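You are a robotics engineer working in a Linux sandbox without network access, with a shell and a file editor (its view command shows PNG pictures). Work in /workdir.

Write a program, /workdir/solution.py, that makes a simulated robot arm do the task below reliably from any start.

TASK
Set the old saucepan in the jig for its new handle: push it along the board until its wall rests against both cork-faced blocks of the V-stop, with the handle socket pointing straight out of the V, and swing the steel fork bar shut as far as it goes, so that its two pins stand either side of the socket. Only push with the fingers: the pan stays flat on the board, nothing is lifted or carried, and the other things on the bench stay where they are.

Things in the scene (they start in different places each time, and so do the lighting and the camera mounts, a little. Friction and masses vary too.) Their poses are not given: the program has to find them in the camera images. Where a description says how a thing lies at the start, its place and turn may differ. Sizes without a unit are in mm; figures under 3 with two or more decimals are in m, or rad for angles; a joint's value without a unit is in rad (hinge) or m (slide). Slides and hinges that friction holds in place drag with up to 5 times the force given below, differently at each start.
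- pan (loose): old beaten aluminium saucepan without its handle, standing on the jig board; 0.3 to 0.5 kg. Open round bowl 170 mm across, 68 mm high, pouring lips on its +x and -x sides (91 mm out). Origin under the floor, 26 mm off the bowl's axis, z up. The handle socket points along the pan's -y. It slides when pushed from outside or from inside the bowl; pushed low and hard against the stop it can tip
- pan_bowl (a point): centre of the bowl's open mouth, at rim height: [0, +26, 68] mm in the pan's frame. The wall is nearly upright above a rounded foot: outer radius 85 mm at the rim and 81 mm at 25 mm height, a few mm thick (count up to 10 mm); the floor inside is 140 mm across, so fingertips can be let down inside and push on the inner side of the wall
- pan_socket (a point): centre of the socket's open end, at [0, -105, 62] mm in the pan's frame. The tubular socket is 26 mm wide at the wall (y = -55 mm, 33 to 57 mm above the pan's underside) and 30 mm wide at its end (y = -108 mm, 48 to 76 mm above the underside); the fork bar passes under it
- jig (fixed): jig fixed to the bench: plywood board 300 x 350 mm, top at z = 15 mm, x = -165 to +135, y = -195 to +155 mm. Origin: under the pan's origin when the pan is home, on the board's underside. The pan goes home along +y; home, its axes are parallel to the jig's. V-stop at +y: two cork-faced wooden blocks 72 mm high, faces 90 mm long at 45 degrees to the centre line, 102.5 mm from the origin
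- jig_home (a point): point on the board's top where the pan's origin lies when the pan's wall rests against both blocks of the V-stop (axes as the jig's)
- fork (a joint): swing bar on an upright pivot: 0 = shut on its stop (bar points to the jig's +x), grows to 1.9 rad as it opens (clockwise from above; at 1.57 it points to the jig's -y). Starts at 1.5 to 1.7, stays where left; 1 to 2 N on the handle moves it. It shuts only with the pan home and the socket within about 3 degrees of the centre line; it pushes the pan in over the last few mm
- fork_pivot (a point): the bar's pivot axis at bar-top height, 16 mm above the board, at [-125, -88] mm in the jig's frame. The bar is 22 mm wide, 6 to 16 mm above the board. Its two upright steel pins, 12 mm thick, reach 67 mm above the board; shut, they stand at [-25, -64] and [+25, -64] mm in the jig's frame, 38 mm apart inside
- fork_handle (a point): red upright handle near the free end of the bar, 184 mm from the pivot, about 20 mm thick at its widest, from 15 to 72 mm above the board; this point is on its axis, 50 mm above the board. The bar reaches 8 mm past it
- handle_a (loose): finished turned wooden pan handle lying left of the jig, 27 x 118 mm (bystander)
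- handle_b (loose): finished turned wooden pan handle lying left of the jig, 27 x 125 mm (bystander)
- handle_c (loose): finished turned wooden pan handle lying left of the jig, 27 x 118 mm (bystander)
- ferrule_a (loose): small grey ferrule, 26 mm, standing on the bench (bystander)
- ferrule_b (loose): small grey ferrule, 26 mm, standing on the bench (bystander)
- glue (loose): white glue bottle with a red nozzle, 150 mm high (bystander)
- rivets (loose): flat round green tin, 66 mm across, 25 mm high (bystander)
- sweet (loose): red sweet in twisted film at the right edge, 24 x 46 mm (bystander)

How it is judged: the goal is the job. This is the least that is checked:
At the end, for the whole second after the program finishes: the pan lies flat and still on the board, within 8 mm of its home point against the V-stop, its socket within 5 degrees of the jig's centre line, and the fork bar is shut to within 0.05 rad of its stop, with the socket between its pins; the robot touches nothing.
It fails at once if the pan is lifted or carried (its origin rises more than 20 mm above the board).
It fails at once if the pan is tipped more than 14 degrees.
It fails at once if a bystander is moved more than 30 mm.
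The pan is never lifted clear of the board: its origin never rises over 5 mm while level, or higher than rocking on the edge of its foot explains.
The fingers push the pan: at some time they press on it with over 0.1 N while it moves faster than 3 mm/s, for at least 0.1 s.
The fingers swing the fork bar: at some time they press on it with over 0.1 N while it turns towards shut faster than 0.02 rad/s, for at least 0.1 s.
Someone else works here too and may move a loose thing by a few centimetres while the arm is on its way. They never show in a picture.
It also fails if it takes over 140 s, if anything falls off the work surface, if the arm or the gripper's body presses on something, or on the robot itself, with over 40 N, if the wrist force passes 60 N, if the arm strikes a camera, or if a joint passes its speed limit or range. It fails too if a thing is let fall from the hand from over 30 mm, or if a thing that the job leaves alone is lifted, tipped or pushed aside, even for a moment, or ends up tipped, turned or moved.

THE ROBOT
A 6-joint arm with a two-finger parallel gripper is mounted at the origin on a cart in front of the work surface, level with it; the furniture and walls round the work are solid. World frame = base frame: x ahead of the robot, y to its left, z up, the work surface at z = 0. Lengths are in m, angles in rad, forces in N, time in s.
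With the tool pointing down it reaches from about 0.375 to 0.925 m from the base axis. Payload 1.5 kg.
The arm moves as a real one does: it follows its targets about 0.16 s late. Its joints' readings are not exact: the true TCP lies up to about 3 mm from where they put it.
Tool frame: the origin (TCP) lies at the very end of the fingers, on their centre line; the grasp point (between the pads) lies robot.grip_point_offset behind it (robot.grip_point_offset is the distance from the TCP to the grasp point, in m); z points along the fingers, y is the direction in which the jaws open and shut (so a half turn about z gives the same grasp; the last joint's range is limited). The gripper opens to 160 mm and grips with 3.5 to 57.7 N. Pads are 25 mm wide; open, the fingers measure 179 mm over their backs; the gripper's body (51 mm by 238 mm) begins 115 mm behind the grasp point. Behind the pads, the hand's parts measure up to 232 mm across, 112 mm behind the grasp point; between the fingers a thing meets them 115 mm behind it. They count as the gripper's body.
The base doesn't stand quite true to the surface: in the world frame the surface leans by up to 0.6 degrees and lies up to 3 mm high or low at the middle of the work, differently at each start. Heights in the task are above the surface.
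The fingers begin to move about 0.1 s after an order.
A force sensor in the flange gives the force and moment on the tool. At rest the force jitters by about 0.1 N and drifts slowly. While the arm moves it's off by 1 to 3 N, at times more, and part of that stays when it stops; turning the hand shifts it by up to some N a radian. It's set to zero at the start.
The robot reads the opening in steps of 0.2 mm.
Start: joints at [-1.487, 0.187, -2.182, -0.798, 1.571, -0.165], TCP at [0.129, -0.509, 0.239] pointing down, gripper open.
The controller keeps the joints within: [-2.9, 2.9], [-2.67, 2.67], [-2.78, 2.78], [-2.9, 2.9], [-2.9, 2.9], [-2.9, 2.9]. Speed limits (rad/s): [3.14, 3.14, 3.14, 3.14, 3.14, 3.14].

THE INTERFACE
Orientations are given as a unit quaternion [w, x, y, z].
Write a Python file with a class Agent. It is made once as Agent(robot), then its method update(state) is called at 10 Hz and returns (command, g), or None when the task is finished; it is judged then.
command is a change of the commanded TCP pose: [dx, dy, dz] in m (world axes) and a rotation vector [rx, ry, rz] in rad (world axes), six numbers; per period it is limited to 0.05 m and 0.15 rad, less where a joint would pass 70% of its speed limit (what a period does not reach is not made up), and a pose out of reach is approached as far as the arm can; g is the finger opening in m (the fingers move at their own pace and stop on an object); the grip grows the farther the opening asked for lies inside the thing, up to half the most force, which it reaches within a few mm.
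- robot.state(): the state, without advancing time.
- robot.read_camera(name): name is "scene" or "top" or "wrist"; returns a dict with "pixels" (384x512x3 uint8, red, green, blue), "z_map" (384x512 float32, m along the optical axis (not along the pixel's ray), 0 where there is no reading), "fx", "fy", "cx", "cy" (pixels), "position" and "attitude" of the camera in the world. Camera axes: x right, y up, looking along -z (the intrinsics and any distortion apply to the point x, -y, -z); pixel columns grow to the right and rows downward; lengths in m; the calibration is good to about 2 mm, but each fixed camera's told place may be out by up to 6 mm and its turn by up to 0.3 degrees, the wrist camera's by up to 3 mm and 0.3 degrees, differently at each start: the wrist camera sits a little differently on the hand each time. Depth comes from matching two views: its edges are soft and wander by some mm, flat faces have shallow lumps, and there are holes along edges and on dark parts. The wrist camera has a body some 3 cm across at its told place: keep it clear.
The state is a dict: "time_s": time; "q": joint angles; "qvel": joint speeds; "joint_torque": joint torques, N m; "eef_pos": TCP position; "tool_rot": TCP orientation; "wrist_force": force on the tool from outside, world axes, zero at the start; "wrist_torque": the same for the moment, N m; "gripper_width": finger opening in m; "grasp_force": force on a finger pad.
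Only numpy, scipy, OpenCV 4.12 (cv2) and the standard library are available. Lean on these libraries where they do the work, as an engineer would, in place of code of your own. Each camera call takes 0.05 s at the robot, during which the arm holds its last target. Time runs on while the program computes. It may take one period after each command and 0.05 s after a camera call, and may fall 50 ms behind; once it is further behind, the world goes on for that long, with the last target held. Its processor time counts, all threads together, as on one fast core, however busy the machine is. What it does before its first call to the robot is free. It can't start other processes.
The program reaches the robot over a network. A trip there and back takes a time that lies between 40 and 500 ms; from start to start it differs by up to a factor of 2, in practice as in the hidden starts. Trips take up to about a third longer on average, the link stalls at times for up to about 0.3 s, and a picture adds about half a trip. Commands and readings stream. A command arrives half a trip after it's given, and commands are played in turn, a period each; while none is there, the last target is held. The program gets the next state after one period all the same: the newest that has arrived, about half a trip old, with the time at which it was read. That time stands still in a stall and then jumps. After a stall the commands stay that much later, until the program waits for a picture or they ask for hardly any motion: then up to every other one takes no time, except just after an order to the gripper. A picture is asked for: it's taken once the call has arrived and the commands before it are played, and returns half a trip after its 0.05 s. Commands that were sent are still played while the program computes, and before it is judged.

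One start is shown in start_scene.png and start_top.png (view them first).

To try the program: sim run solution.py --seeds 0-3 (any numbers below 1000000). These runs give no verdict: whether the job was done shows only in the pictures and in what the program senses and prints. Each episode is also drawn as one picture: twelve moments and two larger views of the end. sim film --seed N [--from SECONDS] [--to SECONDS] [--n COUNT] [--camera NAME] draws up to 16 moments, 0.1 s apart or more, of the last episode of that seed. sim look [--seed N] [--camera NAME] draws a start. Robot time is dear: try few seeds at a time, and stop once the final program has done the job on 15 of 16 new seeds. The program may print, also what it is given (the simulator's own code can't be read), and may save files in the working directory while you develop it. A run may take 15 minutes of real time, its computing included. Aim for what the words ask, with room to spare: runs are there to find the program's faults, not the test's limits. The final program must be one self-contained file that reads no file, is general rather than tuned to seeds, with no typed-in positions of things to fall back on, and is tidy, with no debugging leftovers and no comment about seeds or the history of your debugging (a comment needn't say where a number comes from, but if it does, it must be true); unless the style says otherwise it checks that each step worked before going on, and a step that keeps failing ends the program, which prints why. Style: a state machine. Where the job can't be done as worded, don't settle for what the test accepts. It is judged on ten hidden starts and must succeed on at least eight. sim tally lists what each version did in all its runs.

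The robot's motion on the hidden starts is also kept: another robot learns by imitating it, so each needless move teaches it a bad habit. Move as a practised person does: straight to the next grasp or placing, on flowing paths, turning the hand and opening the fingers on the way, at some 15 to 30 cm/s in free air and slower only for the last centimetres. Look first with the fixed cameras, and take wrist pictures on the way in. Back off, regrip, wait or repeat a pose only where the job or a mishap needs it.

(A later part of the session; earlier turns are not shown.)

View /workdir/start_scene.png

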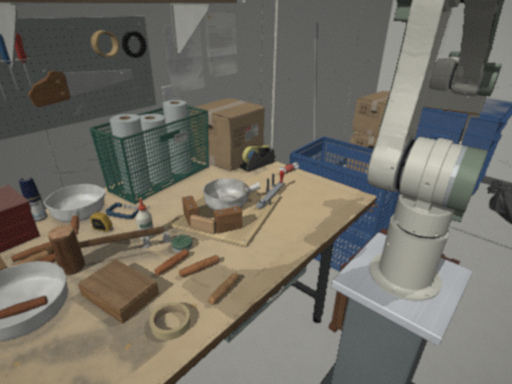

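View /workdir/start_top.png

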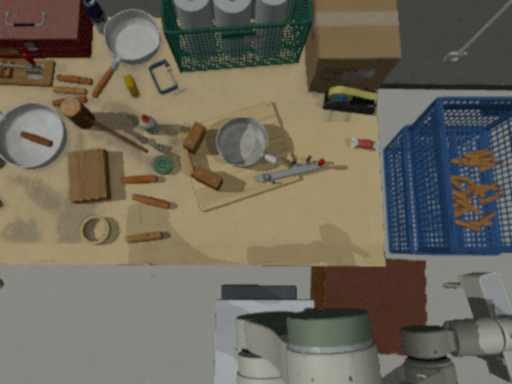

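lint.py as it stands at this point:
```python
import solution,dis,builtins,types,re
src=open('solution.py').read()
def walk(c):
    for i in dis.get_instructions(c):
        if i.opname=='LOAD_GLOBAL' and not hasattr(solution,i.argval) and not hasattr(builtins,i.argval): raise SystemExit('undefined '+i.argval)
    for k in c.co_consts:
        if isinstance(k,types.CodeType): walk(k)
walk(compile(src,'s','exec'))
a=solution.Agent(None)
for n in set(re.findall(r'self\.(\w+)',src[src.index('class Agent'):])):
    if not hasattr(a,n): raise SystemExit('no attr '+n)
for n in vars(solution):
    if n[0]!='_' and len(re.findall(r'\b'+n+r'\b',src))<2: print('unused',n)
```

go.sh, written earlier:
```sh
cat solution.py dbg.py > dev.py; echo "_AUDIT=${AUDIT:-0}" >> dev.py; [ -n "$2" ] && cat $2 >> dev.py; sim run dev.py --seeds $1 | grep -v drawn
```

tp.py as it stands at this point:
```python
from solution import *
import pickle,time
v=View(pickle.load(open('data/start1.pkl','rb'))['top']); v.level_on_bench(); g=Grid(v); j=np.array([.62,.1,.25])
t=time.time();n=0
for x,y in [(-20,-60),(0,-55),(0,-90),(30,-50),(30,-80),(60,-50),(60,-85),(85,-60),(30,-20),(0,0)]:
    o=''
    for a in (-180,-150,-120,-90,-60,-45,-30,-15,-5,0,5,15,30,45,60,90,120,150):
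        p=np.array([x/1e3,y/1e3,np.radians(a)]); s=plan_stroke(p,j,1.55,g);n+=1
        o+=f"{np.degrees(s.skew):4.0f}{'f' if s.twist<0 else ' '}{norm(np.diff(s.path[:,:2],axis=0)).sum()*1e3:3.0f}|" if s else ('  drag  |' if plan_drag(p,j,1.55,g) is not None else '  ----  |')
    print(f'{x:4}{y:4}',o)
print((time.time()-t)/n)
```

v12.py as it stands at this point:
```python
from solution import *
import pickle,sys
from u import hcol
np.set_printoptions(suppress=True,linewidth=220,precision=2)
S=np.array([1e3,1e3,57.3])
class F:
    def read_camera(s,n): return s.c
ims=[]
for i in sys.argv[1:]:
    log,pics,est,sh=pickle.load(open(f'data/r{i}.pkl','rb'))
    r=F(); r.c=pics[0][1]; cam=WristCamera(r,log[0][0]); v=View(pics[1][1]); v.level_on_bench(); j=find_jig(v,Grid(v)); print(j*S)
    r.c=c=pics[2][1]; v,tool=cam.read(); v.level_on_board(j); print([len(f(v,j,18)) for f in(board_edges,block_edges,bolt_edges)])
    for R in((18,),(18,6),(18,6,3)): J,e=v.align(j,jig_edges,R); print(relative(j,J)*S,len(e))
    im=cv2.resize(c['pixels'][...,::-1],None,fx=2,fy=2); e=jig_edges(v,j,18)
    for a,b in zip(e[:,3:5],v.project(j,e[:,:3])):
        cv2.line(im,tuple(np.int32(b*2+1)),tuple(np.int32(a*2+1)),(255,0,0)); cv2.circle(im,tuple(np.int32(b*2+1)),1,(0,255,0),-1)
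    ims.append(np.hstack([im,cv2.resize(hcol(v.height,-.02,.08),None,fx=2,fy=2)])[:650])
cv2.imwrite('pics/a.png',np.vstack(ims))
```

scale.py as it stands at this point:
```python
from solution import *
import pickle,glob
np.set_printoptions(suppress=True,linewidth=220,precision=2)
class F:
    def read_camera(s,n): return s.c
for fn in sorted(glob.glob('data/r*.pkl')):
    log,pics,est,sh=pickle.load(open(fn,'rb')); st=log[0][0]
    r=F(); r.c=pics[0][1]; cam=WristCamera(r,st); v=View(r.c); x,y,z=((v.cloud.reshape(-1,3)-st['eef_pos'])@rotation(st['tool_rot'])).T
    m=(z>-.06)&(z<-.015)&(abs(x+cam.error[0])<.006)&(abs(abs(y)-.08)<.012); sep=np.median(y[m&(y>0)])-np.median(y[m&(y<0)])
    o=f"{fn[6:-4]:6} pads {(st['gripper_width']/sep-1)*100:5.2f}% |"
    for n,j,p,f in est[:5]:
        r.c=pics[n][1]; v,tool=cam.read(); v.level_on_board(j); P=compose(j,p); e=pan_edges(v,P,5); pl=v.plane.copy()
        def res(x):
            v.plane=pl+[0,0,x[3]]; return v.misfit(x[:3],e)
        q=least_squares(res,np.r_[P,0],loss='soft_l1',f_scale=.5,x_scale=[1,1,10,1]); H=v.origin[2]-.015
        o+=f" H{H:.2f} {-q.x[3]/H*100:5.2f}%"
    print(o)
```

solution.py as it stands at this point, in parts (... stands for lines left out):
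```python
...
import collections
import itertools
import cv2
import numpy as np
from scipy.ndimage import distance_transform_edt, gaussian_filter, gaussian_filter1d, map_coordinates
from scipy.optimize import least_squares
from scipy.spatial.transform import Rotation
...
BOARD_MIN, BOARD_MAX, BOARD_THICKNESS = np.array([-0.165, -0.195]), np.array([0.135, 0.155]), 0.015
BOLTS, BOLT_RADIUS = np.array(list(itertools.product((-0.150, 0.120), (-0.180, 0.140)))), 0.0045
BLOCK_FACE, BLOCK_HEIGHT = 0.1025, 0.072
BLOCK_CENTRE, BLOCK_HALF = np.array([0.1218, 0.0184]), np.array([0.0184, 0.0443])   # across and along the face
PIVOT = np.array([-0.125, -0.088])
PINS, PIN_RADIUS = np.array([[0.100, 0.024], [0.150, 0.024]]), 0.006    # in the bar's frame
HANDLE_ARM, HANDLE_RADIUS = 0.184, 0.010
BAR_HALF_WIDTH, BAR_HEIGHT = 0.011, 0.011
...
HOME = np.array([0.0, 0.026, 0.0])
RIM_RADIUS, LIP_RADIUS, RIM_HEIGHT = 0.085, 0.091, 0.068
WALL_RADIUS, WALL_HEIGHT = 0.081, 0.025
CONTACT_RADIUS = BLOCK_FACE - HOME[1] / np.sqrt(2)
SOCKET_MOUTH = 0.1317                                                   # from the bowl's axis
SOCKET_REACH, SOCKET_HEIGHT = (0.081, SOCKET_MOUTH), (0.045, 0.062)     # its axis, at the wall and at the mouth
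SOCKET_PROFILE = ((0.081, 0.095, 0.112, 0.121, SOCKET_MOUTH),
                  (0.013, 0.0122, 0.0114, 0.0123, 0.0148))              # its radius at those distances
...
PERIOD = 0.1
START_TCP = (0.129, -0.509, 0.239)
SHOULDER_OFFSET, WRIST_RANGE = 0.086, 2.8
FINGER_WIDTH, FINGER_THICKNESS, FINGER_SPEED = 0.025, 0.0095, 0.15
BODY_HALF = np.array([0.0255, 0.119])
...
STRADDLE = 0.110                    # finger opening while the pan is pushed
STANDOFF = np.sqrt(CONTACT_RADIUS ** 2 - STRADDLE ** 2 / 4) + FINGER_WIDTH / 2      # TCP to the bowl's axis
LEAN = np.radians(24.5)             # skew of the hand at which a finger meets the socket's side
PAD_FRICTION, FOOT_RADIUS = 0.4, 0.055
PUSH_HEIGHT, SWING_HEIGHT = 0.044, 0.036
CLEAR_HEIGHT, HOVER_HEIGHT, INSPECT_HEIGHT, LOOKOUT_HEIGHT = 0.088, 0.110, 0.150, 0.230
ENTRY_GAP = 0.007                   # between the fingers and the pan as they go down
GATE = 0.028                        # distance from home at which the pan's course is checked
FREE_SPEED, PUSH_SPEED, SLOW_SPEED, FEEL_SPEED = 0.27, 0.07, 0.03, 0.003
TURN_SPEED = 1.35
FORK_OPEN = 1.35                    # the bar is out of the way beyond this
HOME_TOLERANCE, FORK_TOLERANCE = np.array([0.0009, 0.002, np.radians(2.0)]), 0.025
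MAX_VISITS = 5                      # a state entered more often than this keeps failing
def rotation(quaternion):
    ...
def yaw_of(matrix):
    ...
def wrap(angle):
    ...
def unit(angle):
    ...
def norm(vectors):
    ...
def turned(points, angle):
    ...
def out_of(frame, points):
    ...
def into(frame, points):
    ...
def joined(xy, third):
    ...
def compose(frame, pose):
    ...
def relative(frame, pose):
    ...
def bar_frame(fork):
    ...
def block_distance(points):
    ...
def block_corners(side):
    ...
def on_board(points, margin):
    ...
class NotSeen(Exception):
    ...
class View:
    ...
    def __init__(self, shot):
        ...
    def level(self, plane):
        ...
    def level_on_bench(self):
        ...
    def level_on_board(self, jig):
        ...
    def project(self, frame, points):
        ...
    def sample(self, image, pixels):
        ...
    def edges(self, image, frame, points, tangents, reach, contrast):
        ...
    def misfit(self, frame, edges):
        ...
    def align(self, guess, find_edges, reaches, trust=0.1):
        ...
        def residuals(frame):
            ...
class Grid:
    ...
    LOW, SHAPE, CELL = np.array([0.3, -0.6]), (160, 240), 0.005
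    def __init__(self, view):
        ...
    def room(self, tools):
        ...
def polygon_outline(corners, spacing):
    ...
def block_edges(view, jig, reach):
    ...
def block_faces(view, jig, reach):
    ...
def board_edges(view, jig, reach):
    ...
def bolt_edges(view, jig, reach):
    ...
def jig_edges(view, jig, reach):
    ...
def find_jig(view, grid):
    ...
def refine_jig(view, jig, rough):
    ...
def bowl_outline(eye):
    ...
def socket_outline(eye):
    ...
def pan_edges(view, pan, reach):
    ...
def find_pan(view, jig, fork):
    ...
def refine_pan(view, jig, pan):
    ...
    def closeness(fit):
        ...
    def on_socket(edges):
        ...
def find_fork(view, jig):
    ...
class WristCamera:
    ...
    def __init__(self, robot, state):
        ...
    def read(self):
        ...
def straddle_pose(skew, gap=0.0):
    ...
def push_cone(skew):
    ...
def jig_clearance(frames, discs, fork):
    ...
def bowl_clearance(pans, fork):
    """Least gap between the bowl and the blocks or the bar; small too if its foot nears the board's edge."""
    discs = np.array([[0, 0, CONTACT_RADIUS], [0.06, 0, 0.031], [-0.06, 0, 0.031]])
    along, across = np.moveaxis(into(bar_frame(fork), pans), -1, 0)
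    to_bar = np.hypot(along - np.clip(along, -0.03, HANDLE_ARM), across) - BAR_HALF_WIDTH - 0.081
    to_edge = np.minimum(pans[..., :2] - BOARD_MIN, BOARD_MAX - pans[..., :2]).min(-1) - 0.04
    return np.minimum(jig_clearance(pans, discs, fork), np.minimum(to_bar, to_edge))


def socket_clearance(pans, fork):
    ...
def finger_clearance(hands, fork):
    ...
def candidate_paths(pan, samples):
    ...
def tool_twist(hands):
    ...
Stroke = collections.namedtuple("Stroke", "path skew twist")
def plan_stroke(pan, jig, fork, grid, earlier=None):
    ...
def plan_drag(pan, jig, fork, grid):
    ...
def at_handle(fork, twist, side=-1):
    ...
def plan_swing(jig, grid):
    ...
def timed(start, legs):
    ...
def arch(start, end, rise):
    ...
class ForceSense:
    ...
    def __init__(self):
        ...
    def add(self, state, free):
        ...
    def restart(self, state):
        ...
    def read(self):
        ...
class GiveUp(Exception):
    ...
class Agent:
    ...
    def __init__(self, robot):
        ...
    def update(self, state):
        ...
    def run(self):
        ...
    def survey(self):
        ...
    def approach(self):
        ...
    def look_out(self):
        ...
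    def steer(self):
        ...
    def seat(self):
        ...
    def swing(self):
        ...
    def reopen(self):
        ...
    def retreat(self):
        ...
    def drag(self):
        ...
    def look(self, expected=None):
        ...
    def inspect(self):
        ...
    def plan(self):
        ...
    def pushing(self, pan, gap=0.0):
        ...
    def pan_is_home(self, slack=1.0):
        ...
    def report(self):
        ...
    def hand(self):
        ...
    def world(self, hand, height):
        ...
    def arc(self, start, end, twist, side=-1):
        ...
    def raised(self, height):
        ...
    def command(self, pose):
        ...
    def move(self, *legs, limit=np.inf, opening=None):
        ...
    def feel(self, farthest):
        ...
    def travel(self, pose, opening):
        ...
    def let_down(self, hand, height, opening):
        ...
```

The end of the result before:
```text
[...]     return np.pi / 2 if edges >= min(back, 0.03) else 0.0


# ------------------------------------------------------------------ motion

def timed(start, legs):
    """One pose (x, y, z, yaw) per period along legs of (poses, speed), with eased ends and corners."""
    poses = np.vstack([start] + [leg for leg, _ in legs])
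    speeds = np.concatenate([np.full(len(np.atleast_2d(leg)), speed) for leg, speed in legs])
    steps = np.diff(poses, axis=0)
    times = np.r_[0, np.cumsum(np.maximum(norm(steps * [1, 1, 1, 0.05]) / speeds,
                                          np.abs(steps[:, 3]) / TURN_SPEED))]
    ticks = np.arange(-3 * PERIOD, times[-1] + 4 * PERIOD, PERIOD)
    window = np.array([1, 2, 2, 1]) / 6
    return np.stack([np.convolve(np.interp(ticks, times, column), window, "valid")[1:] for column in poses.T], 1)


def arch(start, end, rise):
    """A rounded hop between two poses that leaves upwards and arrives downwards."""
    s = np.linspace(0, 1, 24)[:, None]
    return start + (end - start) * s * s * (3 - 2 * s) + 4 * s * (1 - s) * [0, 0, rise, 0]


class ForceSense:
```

```bash
cd /workdir; sed -i 's/BAR_HALF_WIDTH - 0.081/BAR_HALF_WIDTH - WALL_RADIUS/' solution.py; cat > cov.py <<'E'
from solution import *
import pickle
v=View(pickle.load(open('data/start1.pkl','rb'))['top']); v.level_on_bench(); g=Grid(v); rng=np.random.default_rng(1)
for name,lo,hi in(('seen range',[-.012,-.125],[.06,-.04]),('displaced',[-.045,-.155],[.09,-.005])):
    C=collections.Counter(); rm=1
    while sum(C.values())<700:
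        j=rng.uniform([.53,-.04,0],[.675,.22,.52]); f=rng.uniform(1.5,1.7); p=np.r_[rng.uniform(lo,hi),rng.uniform(-1,1)*(np.pi if rng.random()<.4 else .9)]
        if min(bowl_clearance(p,f)+.005,socket_clearance(p,f))<0.002: continue
        k='push' if plan_stroke(p,j,f,g) else 'drag' if plan_drag(p,j,f,g) is not None else 'none'; C[k]+=1
        rm=min(rm,g.room(compose(j,at_handle(np.linspace(0,1.8,40),plan_swing(j,g)))))
        if k=='none' and C[k]<9: print(j.round(2),(p*[1e3,1e3,57.3]).round(),round(f,2))
    print(name,C,rm)
E
OMP_NUM_THREADS=1 python3 cov.py
```

```text
seen range Counter({'push': 693, 'drag': 7}) 0.01
displaced Counter({'push': 650, 'drag': 50}) 0.005
```

```bash
cd /workdir; python3 lint.py; md5sum solution.py; sim run solution.py --seeds 5000-5007
```

```text
unused Agent
fed3b517581f2a743890ff8b6851e42a  solution.py
seed 5000: ran (23.12 s, 0.28 s of it while the program computed)
  peaks (forces smoothed over 0.04 s; joint_speed as a share of its limit): {'wrist_N': 8.7, 'joint_speed': 0.33}
  printed:
    Done: pan 0.3 mm from home, socket +0.2 deg off the centre line, fork at 0.006 rad
seed 5001: ran (21.61 s, 0.28 s of it while the program computed)
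  peaks (forces smoothed over 0.04 s; joint_speed as a share of its limit): {'wrist_N': 12.01, 'joint_speed': 0.31}
  printed:
    Done: pan 0.5 mm from home, socket +0.2 deg off the centre line, fork at 0.005 rad
seed 5002: ran (22.82 s, 0.29 s of it while the program computed)
  peaks (forces smoothed over 0.04 s; joint_speed as a share of its limit): {'wrist_N': 13.74, 'joint_speed': 0.3}
  printed:
    Done: pan 0.1 mm from home, socket -0.1 deg off the centre line, fork at 0.003 rad
seed 5003: ran (95.14 s, 1.04 s of it while the program computed)
  peaks (forces smoothed over 0.04 s; joint_speed as a share of its limit): {'wrist_N': 8.85, 'joint_speed': 0.33}
  printed:
    Gave up in 'swing': still not done after 5 tries
seed 5004: ran (22.58 s, 0.26 s of it while the program computed)
  peaks (forces smoothed over 0.04 s; joint_speed as a share of its limit): {'wrist_N': 13.28, 'joint_speed': 0.3}
  printed:
    Done: pan 0.7 mm from home, socket -0.0 deg off the centre line, fork at 0.005 rad
seed 5005: ran (21.52 s, 0.27 s of it while the program computed)
  peaks (forces smoothed over 0.04 s; joint_speed as a share of its limit): {'wrist_N': 12.61, 'joint_speed': 0.31}
  printed:
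    Done: pan 0.3 mm from home, socket +0.4 deg off the centre line, fork at 0.004 rad
seed 5006: ran (23.87 s, 0.28 s of it while the program computed)
  peaks (forces smoothed over 0.04 s; joint_speed as a share of its limit): {'wrist_N': 13.24, 'joint_speed': 0.38}
  printed:
    Done: pan 0.5 mm from home, socket +0.2 deg off the centre line, fork at -0.005 rad
seed 5007: ran (24.4 s, 0.22 s of it while the program computed)
  peaks (forces smoothed over 0.04 s; joint_speed as a share of its limit): {'wrist_N': 12.03, 'joint_speed': 0.37}
  printed:
    Done: pan 0.4 mm from home, socket -0.1 deg off the centre line, fork at -0.016 rad
seed 5000 drawn, picture: /workdir/pics/film_50_5000.png
seed 5001 drawn, picture: /workdir/pics/film_50_5001.png
seed 5002 drawn, picture: /workdir/pics/film_50_5002.png
seed 5003 drawn, picture: /workdir/pics/film_50_5003.png
seed 5004 drawn, picture: /workdir/pics/film_50_5004.png
seed 5005 drawn, picture: /workdir/pics/film_50_5005.png
seed 5006 drawn, picture: /workdir/pics/film_50_5006.png
seed 5007 drawn, picture: /workdir/pics/film_50_5007.png
8 run
```

View /workdir/pics/film_50_5003.png

```bash
cd /workdir; cat > inj.py <<'E'
_B=Agent
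class Agent(_B):
    def swing(s):
        yield from super().swing()
E
sh go.sh 5003 inj.py
```

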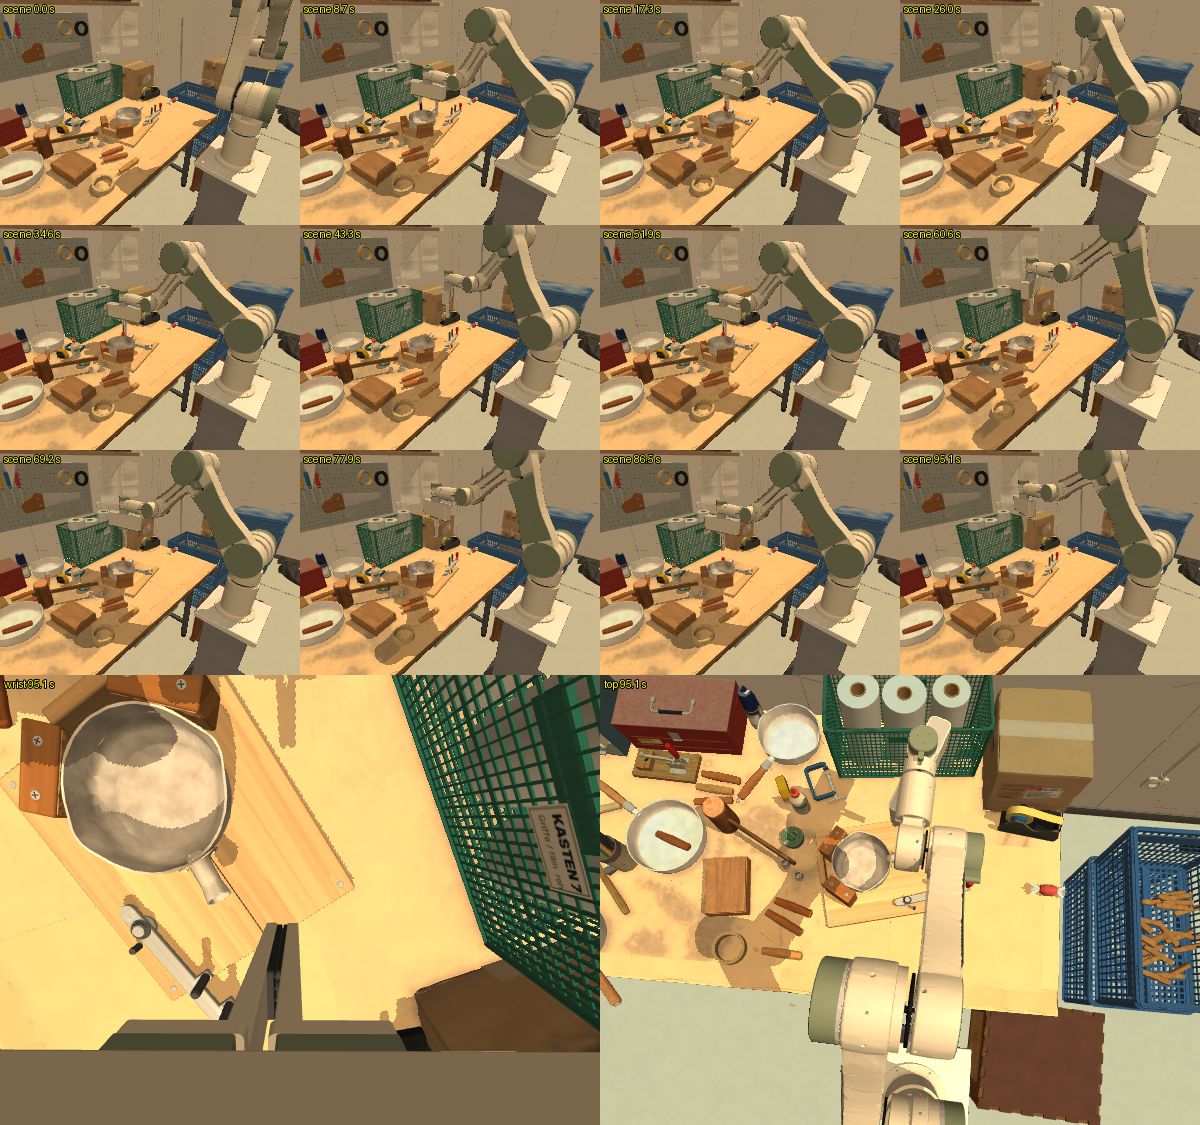

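```text
unused Agent
seed 5003: ran (22.05 s, 0.28 s of it while the program computed)
  peaks (forces smoothed over 0.04 s; joint_speed as a share of its limit): {'wrist_N': 8.85, 'joint_speed': 0.32}
  printed:
    id 56727
     plan [ -5. -51. -15.] steer [ 0. 90.]
    4.2 look [654.1 173.9  14.5] [ -9.6 -46.9 -12.6] 1.654
     plan [ -9.6 -46.9 -12.6] steer [ 0. 90.]
    7.2 look [654.3 173.1  14.5] [ 1.7 -3.6 -2.2] 1.654
    10.0 feel True 0.1
    10.5 look [653.9 174.   14.5] [ 0.2 25.3 -0.8] 1.654
    18.7 feel True 0.4
    19.8 look [657.8 162.1  14.6] [-0.2 37.5 -0.7] -0.061
1 run
```

```bash
cd /workdir; sed -e 's/r.c=c=pics\[2\]\[1\]/j=est[2][1]; r.c=c=pics[5][1]/; s/(board_edges,block_edges,bolt_edges)/(board_edges,block_edges,block_faces)/; s/18/22/g' v12.py > v13.py; python3 v13.py 56727
```

View /workdir/pics/a.png

```text
[653.75 172.46  14.41]
[115, 10, 64]
[  1.29 -10.53  -0.18] 93
[  0.83 -11.98   0.04] 116
[  0.7  -12.53   0.14] 115
```

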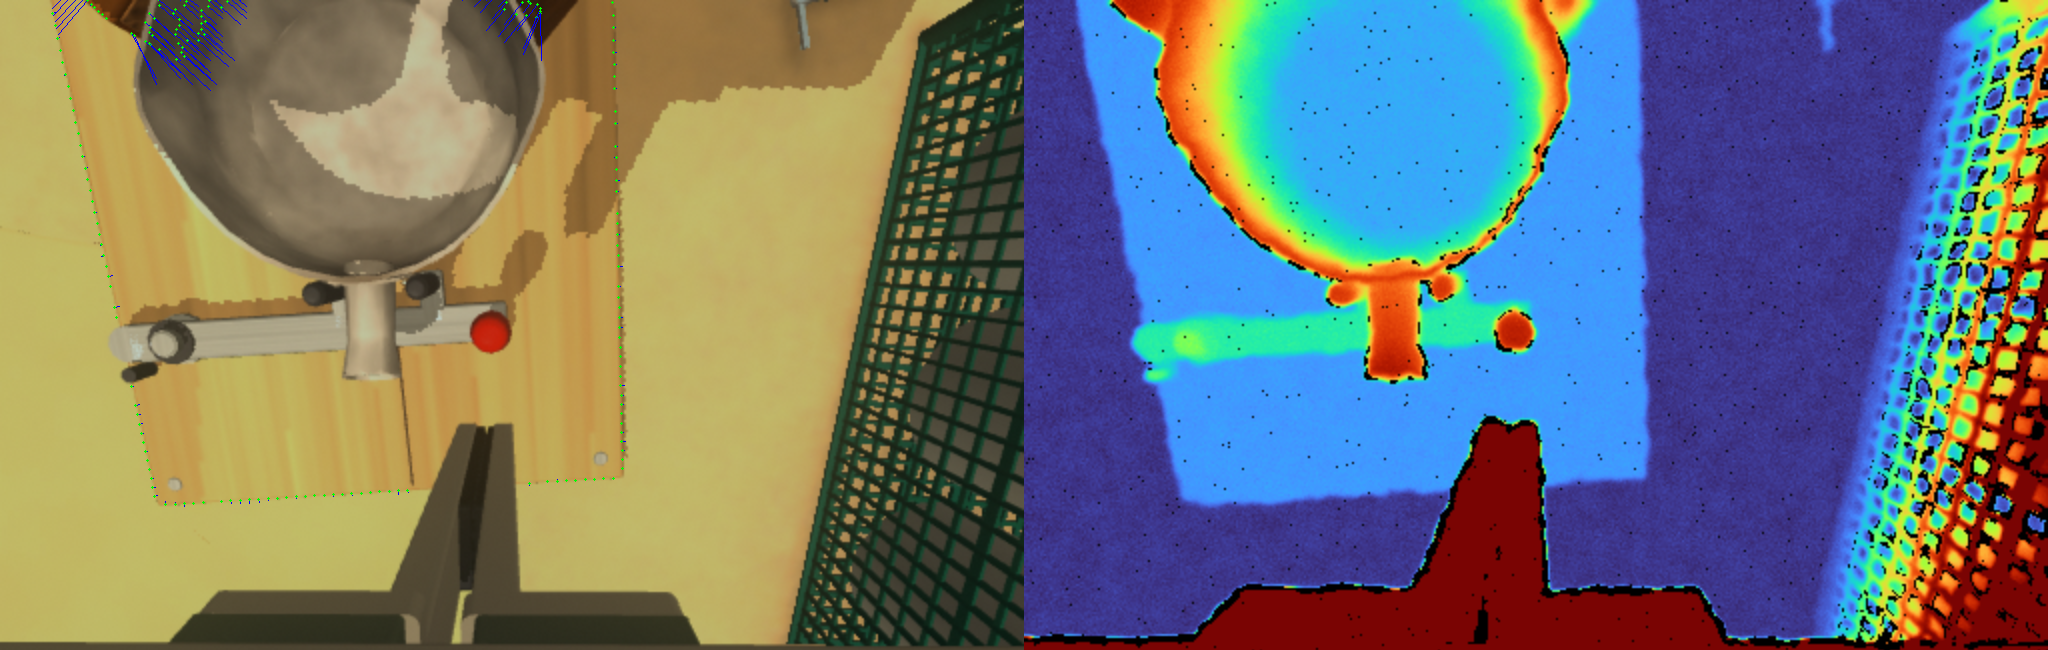

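```bash
cd /workdir; cat > col.py <<'E'
from solution import *
import pickle,glob
np.set_printoptions(suppress=True,linewidth=220,precision=2,floatmode='fixed',sign=' ')
class F:
    def read_camera(s,n): return s.c
for fn in sorted(glob.glob('data/r*.pkl')):
    log,pics,est,sh=pickle.load(open(fn,'rb')); r=F(); r.c=pics[0][1]; cam=WristCamera(r,log[0][0])
    for n,j,p,f in est[1:4:2]:
        r.c=pics[n][1]; v,tool=cam.read(); P=compose(j,p); j=est[1][1]; v.level_on_board(j); w=abs(v.cloud[...,2])<.012; g,b=np.median(v.greyness[w]),np.median(v.brownness[w])
        G=v.greyness/g; B=1-(1-v.brownness)/(1-b); mid=(v.height>.015)&(v.height<.058)
        pan=mid&(norm(into(P,v.cloud))<.08); cork=mid&(abs(block_distance(into(j,v.cloud)))<.002)&(norm(into(P,v.cloud))>.095); h=(v.height>.06)&(norm(into(j,v.cloud)-[.059,-.088])<.006)&(v.height<.08)
        q=lambda A,m: np.percentile(A[m],[3,50,97]) if m.sum()>20 else None
        print(f'{fn[6:-4]:6} {g:.2f} {b:5.2f} wood',q(G,w),'pan',q(G,pan),q(B,pan),'cork',q(G,cork),q(B,cork),q(v.brownness,h))
E
python3 col.py
```

```text
10778  0.61  0.11 wood [ 0.83  1.00  1.03] pan [ 1.30  1.42  1.44] [-0.10 -0.08 -0.04] cork [ 0.46  0.64  0.70] [ 0.18  0.22  0.37] [-0.15 -0.07  0.00]
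10778  0.57  0.15 wood [ 0.92  1.00  1.06] pan [ 1.47  1.52  1.55] [-0.15 -0.14 -0.11] cork [ 0.41  0.49  0.62] [ 0.24  0.34  0.37] [ 0.85  0.97  0.99]
12966  0.52  0.14 wood [ 0.84  1.00  1.19] pan [ 1.48  1.57  1.64] [-0.12 -0.09 -0.06] cork None None None
14348  0.71  0.05 wood [ 0.69  1.00  1.02] pan [ 1.13  1.24  1.27] [-0.04 -0.02  0.02] cork [ 0.39  0.52  0.55] [ 0.25  0.27  0.37] None
14348  0.63  0.08 wood [ 0.90  1.00  1.03] pan [ 1.36  1.40  1.43] [-0.08 -0.06 -0.04] cork [ 0.38  0.43  0.63] [ 0.21  0.36  0.38] [ 0.91  0.96  0.98]
1493   0.60  0.12 wood [ 0.77  1.00  1.50] pan [ 1.33  1.44  1.47] [-0.10 -0.09 -0.05] cork [ 0.44  0.66  0.71] [ 0.20  0.22  0.32] None
1493   0.55  0.16 wood [ 0.83  1.00  1.57] pan [ 1.46  1.55  1.58] [-0.16 -0.14 -0.11] cork [ 0.40  0.45  0.59] [ 0.23  0.29  0.32] [ 0.83  0.94  0.97]
19540  0.60  0.11 wood [ 0.79  1.00  1.03] pan [ 1.33  1.44  1.47] [-0.11 -0.09 -0.05] cork [ 0.47  0.64  0.70] [ 0.21  0.25  0.31] None
19540  0.60  0.10 wood [ 0.79  1.00  1.98] pan [ 1.34  1.42  1.45] [-0.09 -0.08 -0.04] cork [ 0.43  0.48  0.56] [ 0.28  0.31  0.34] [ 0.81  0.92  0.97]
23313  0.64  0.09 wood [ 0.82  1.00  1.03] pan [ 1.27  1.36  1.40] [-0.07 -0.05 -0.02] cork [ 0.41  0.57  0.61] [ 0.23  0.25  0.36] [ 0.09  0.11  0.13]
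23313  0.59  0.13 wood [ 0.88  1.00  1.08] pan [ 1.40  1.45  1.50] [-0.11 -0.09 -0.07] cork [ 0.42  0.47  0.67] [ 0.22  0.31  0.34] [ 0.79  0.82  0.84]
23902  0.65  0.00 wood [ 0.71  1.00  1.09] pan [ 1.18  1.27  1.30] [ 0.03  0.05  0.09] cork [ 0.40  0.53  0.59] [ 0.30  0.33  0.44] None
23902  0.65  0.00 wood [ 0.70  1.00  1.05] pan [ 1.19  1.27  1.30] [ 0.03  0.05  0.08] cork [ 0.28  0.38  0.72] [ 0.27  0.44  0.48] [ 0.81  0.96  1.00]
25607  0.52  0.17 wood [ 0.98  1.00  1.07] pan [ 1.55  1.62  1.66] [-0.17 -0.15 -0.12] cork None None None
25607  0.55  0.16 wood [ 0.93  1.00  1.06] pan [ 1.45  1.52  1.58] [-0.16 -0.13 -0.11] cork [ 0.54  0.82  0.89] [ 0.14  0.18  0.29] [ 0.75  0.82  0.84]
41387  0.66  0.02 wood [ 0.73  1.00  1.12] pan [ 1.28  1.39  1.42] [-0.03 -0.01  0.02] cork None None None
41387  0.67  0.04 wood [ 0.72  1.00  1.05] pan [ 1.27  1.34  1.38] [-0.04 -0.02  0.00] cork [ 0.64  0.72  0.81] [ 0.17  0.21  0.24] [ 0.72  0.75  0.78]
46103  0.56  0.15 wood [ 0.95  1.00  1.05] pan [ 1.52  1.60  1.63] [-0.17 -0.15 -0.12] cork [ 0.52  0.73  0.78] [ 0.15  0.18  0.30] None
46103  0.56  0.16 wood [ 0.94  1.00  1.06] pan [ 1.50  1.60  1.64] [-0.18 -0.16 -0.12] cork [ 0.47  0.62  0.79] [ 0.11  0.23  0.32] None
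53546  0.67  0.03 wood [ 0.69  1.00  1.03] pan [ 1.19  1.31  1.33] [-0.01  0.01  0.05] cork [ 0.40  0.58  0.63] [ 0.24  0.28  0.41] None
53546  0.64  0.02 wood [ 0.71  1.00  1.04] pan [ 1.32  1.36  1.38] [ 0.00  0.02  0.04] cork [ 0.23  0.33  0.59] [ 0.23  0.45  0.49] [ 0.92  0.97  0.99]
54234  0.61  0.08 wood [ 0.77  1.00  1.03] pan [ 1.20  1.29  1.35] [-0.02 -0.00  0.04] cork [ 0.50  0.61  0.69] [ 0.24  0.27  0.36] None
54234  0.60  0.08 wood [ 0.78  1.00  1.03] pan [ 1.20  1.31  1.36] [-0.03 -0.01  0.03] cork [ 0.45  0.58  0.62] [ 0.28  0.31  0.39] None
56727  0.56  0.06 wood [ 0.67  1.00  1.04] pan [ 1.15  1.25  1.29] [ 0.04  0.05  0.09] cork [ 0.41  0.56  0.65] [ 0.28  0.31  0.39] [ 0.12  0.15  0.18]
56727  0.52  0.08 wood [ 0.72  1.00  1.88] pan [ 1.25  1.31  1.35] [ 0.03  0.04  0.07] cork [ 0.33  0.51  0.59] [ 0.30  0.35  0.41] [ 0.78  0.82  0.83]
60571  0.63  0.09 wood [ 0.82  1.00  1.03] pan [ 1.28  1.39  1.43] [-0.08 -0.07 -0.03] cork [ 0.57  0.71  0.77] [ 0.17  0.21  0.28] None
60571  0.57  0.15 wood [ 0.83  1.00  1.87] pan [ 1.44  1.52  1.56] [-0.15 -0.14 -0.11] cork [ 0.49  0.61  0.72] [ 0.20  0.27  0.31] [ 0.65  0.67  0.69]
6939   0.62  0.06 wood [ 0.76  1.00  1.03] pan [ 1.21  1.32  1.35] [-0.02 -0.01  0.03] cork [ 0.59  0.67  0.75] [ 0.20  0.25  0.28] None
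6939   0.57  0.09 wood [ 0.81  1.00  1.05] pan [ 1.32  1.38  1.42] [-0.05 -0.03 -0.01] cork [ 0.66  0.72  0.82] [ 0.17  0.20  0.24] [ 0.75  0.78  0.79]
75879  0.68  0.05 wood [ 0.75  1.00  1.04] pan [ 1.20  1.30  1.33] [-0.03 -0.01  0.03] cork [ 0.38  0.55  0.60] [ 0.25  0.28  0.39] [-0.30 -0.09  0.00]
75879  0.63  0.08 wood [ 0.80  1.00  1.04] pan [ 1.28  1.39  1.42] [-0.07 -0.05 -0.01] cork [ 0.36  0.46  1.29] [ 0.00  0.32  0.38] None
79141  0.66  0.04 wood [ 0.66  1.00  1.05] pan [ 1.12  1.21  1.24] [ 0.01  0.03  0.07] cork [ 0.36  0.48  0.52] [ 0.30  0.32  0.42] None
79141  0.58  0.08 wood [ 0.72  1.00  1.40] pan [ 1.28  1.36  1.39] [-0.03 -0.01  0.02] cork [ 0.30  0.36  0.44] [ 0.38  0.41  0.44] [ 0.90  0.95  0.98]
79779  0.57  0.14 wood [ 0.81  1.00  1.04] pan [ 1.36  1.50  1.53] [-0.13 -0.11 -0.06] cork [ 0.44  0.63  0.79] [ 0.11  0.23  0.32] None
79779  0.52  0.17 wood [ 0.90  1.00  2.31] pan [ 1.54  1.64  1.67] [-0.17 -0.15 -0.12] cork [ 0.38  0.49  0.59] [ 0.24  0.28  0.33] [ 0.81  0.96  0.99]
90801  0.70  0.01 wood [ 0.73  1.00  1.04] pan [ 1.16  1.25  1.36] [-0.02  0.02  0.04] cork None None None
90801  0.65  0.02 wood [ 0.76  1.00  1.04] pan [ 1.27  1.32  1.35] [-0.01  0.01  0.03] cork [ 0.53  0.62  0.72] [ 0.23  0.28  0.32] [ 0.73  0.77  0.78]
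```

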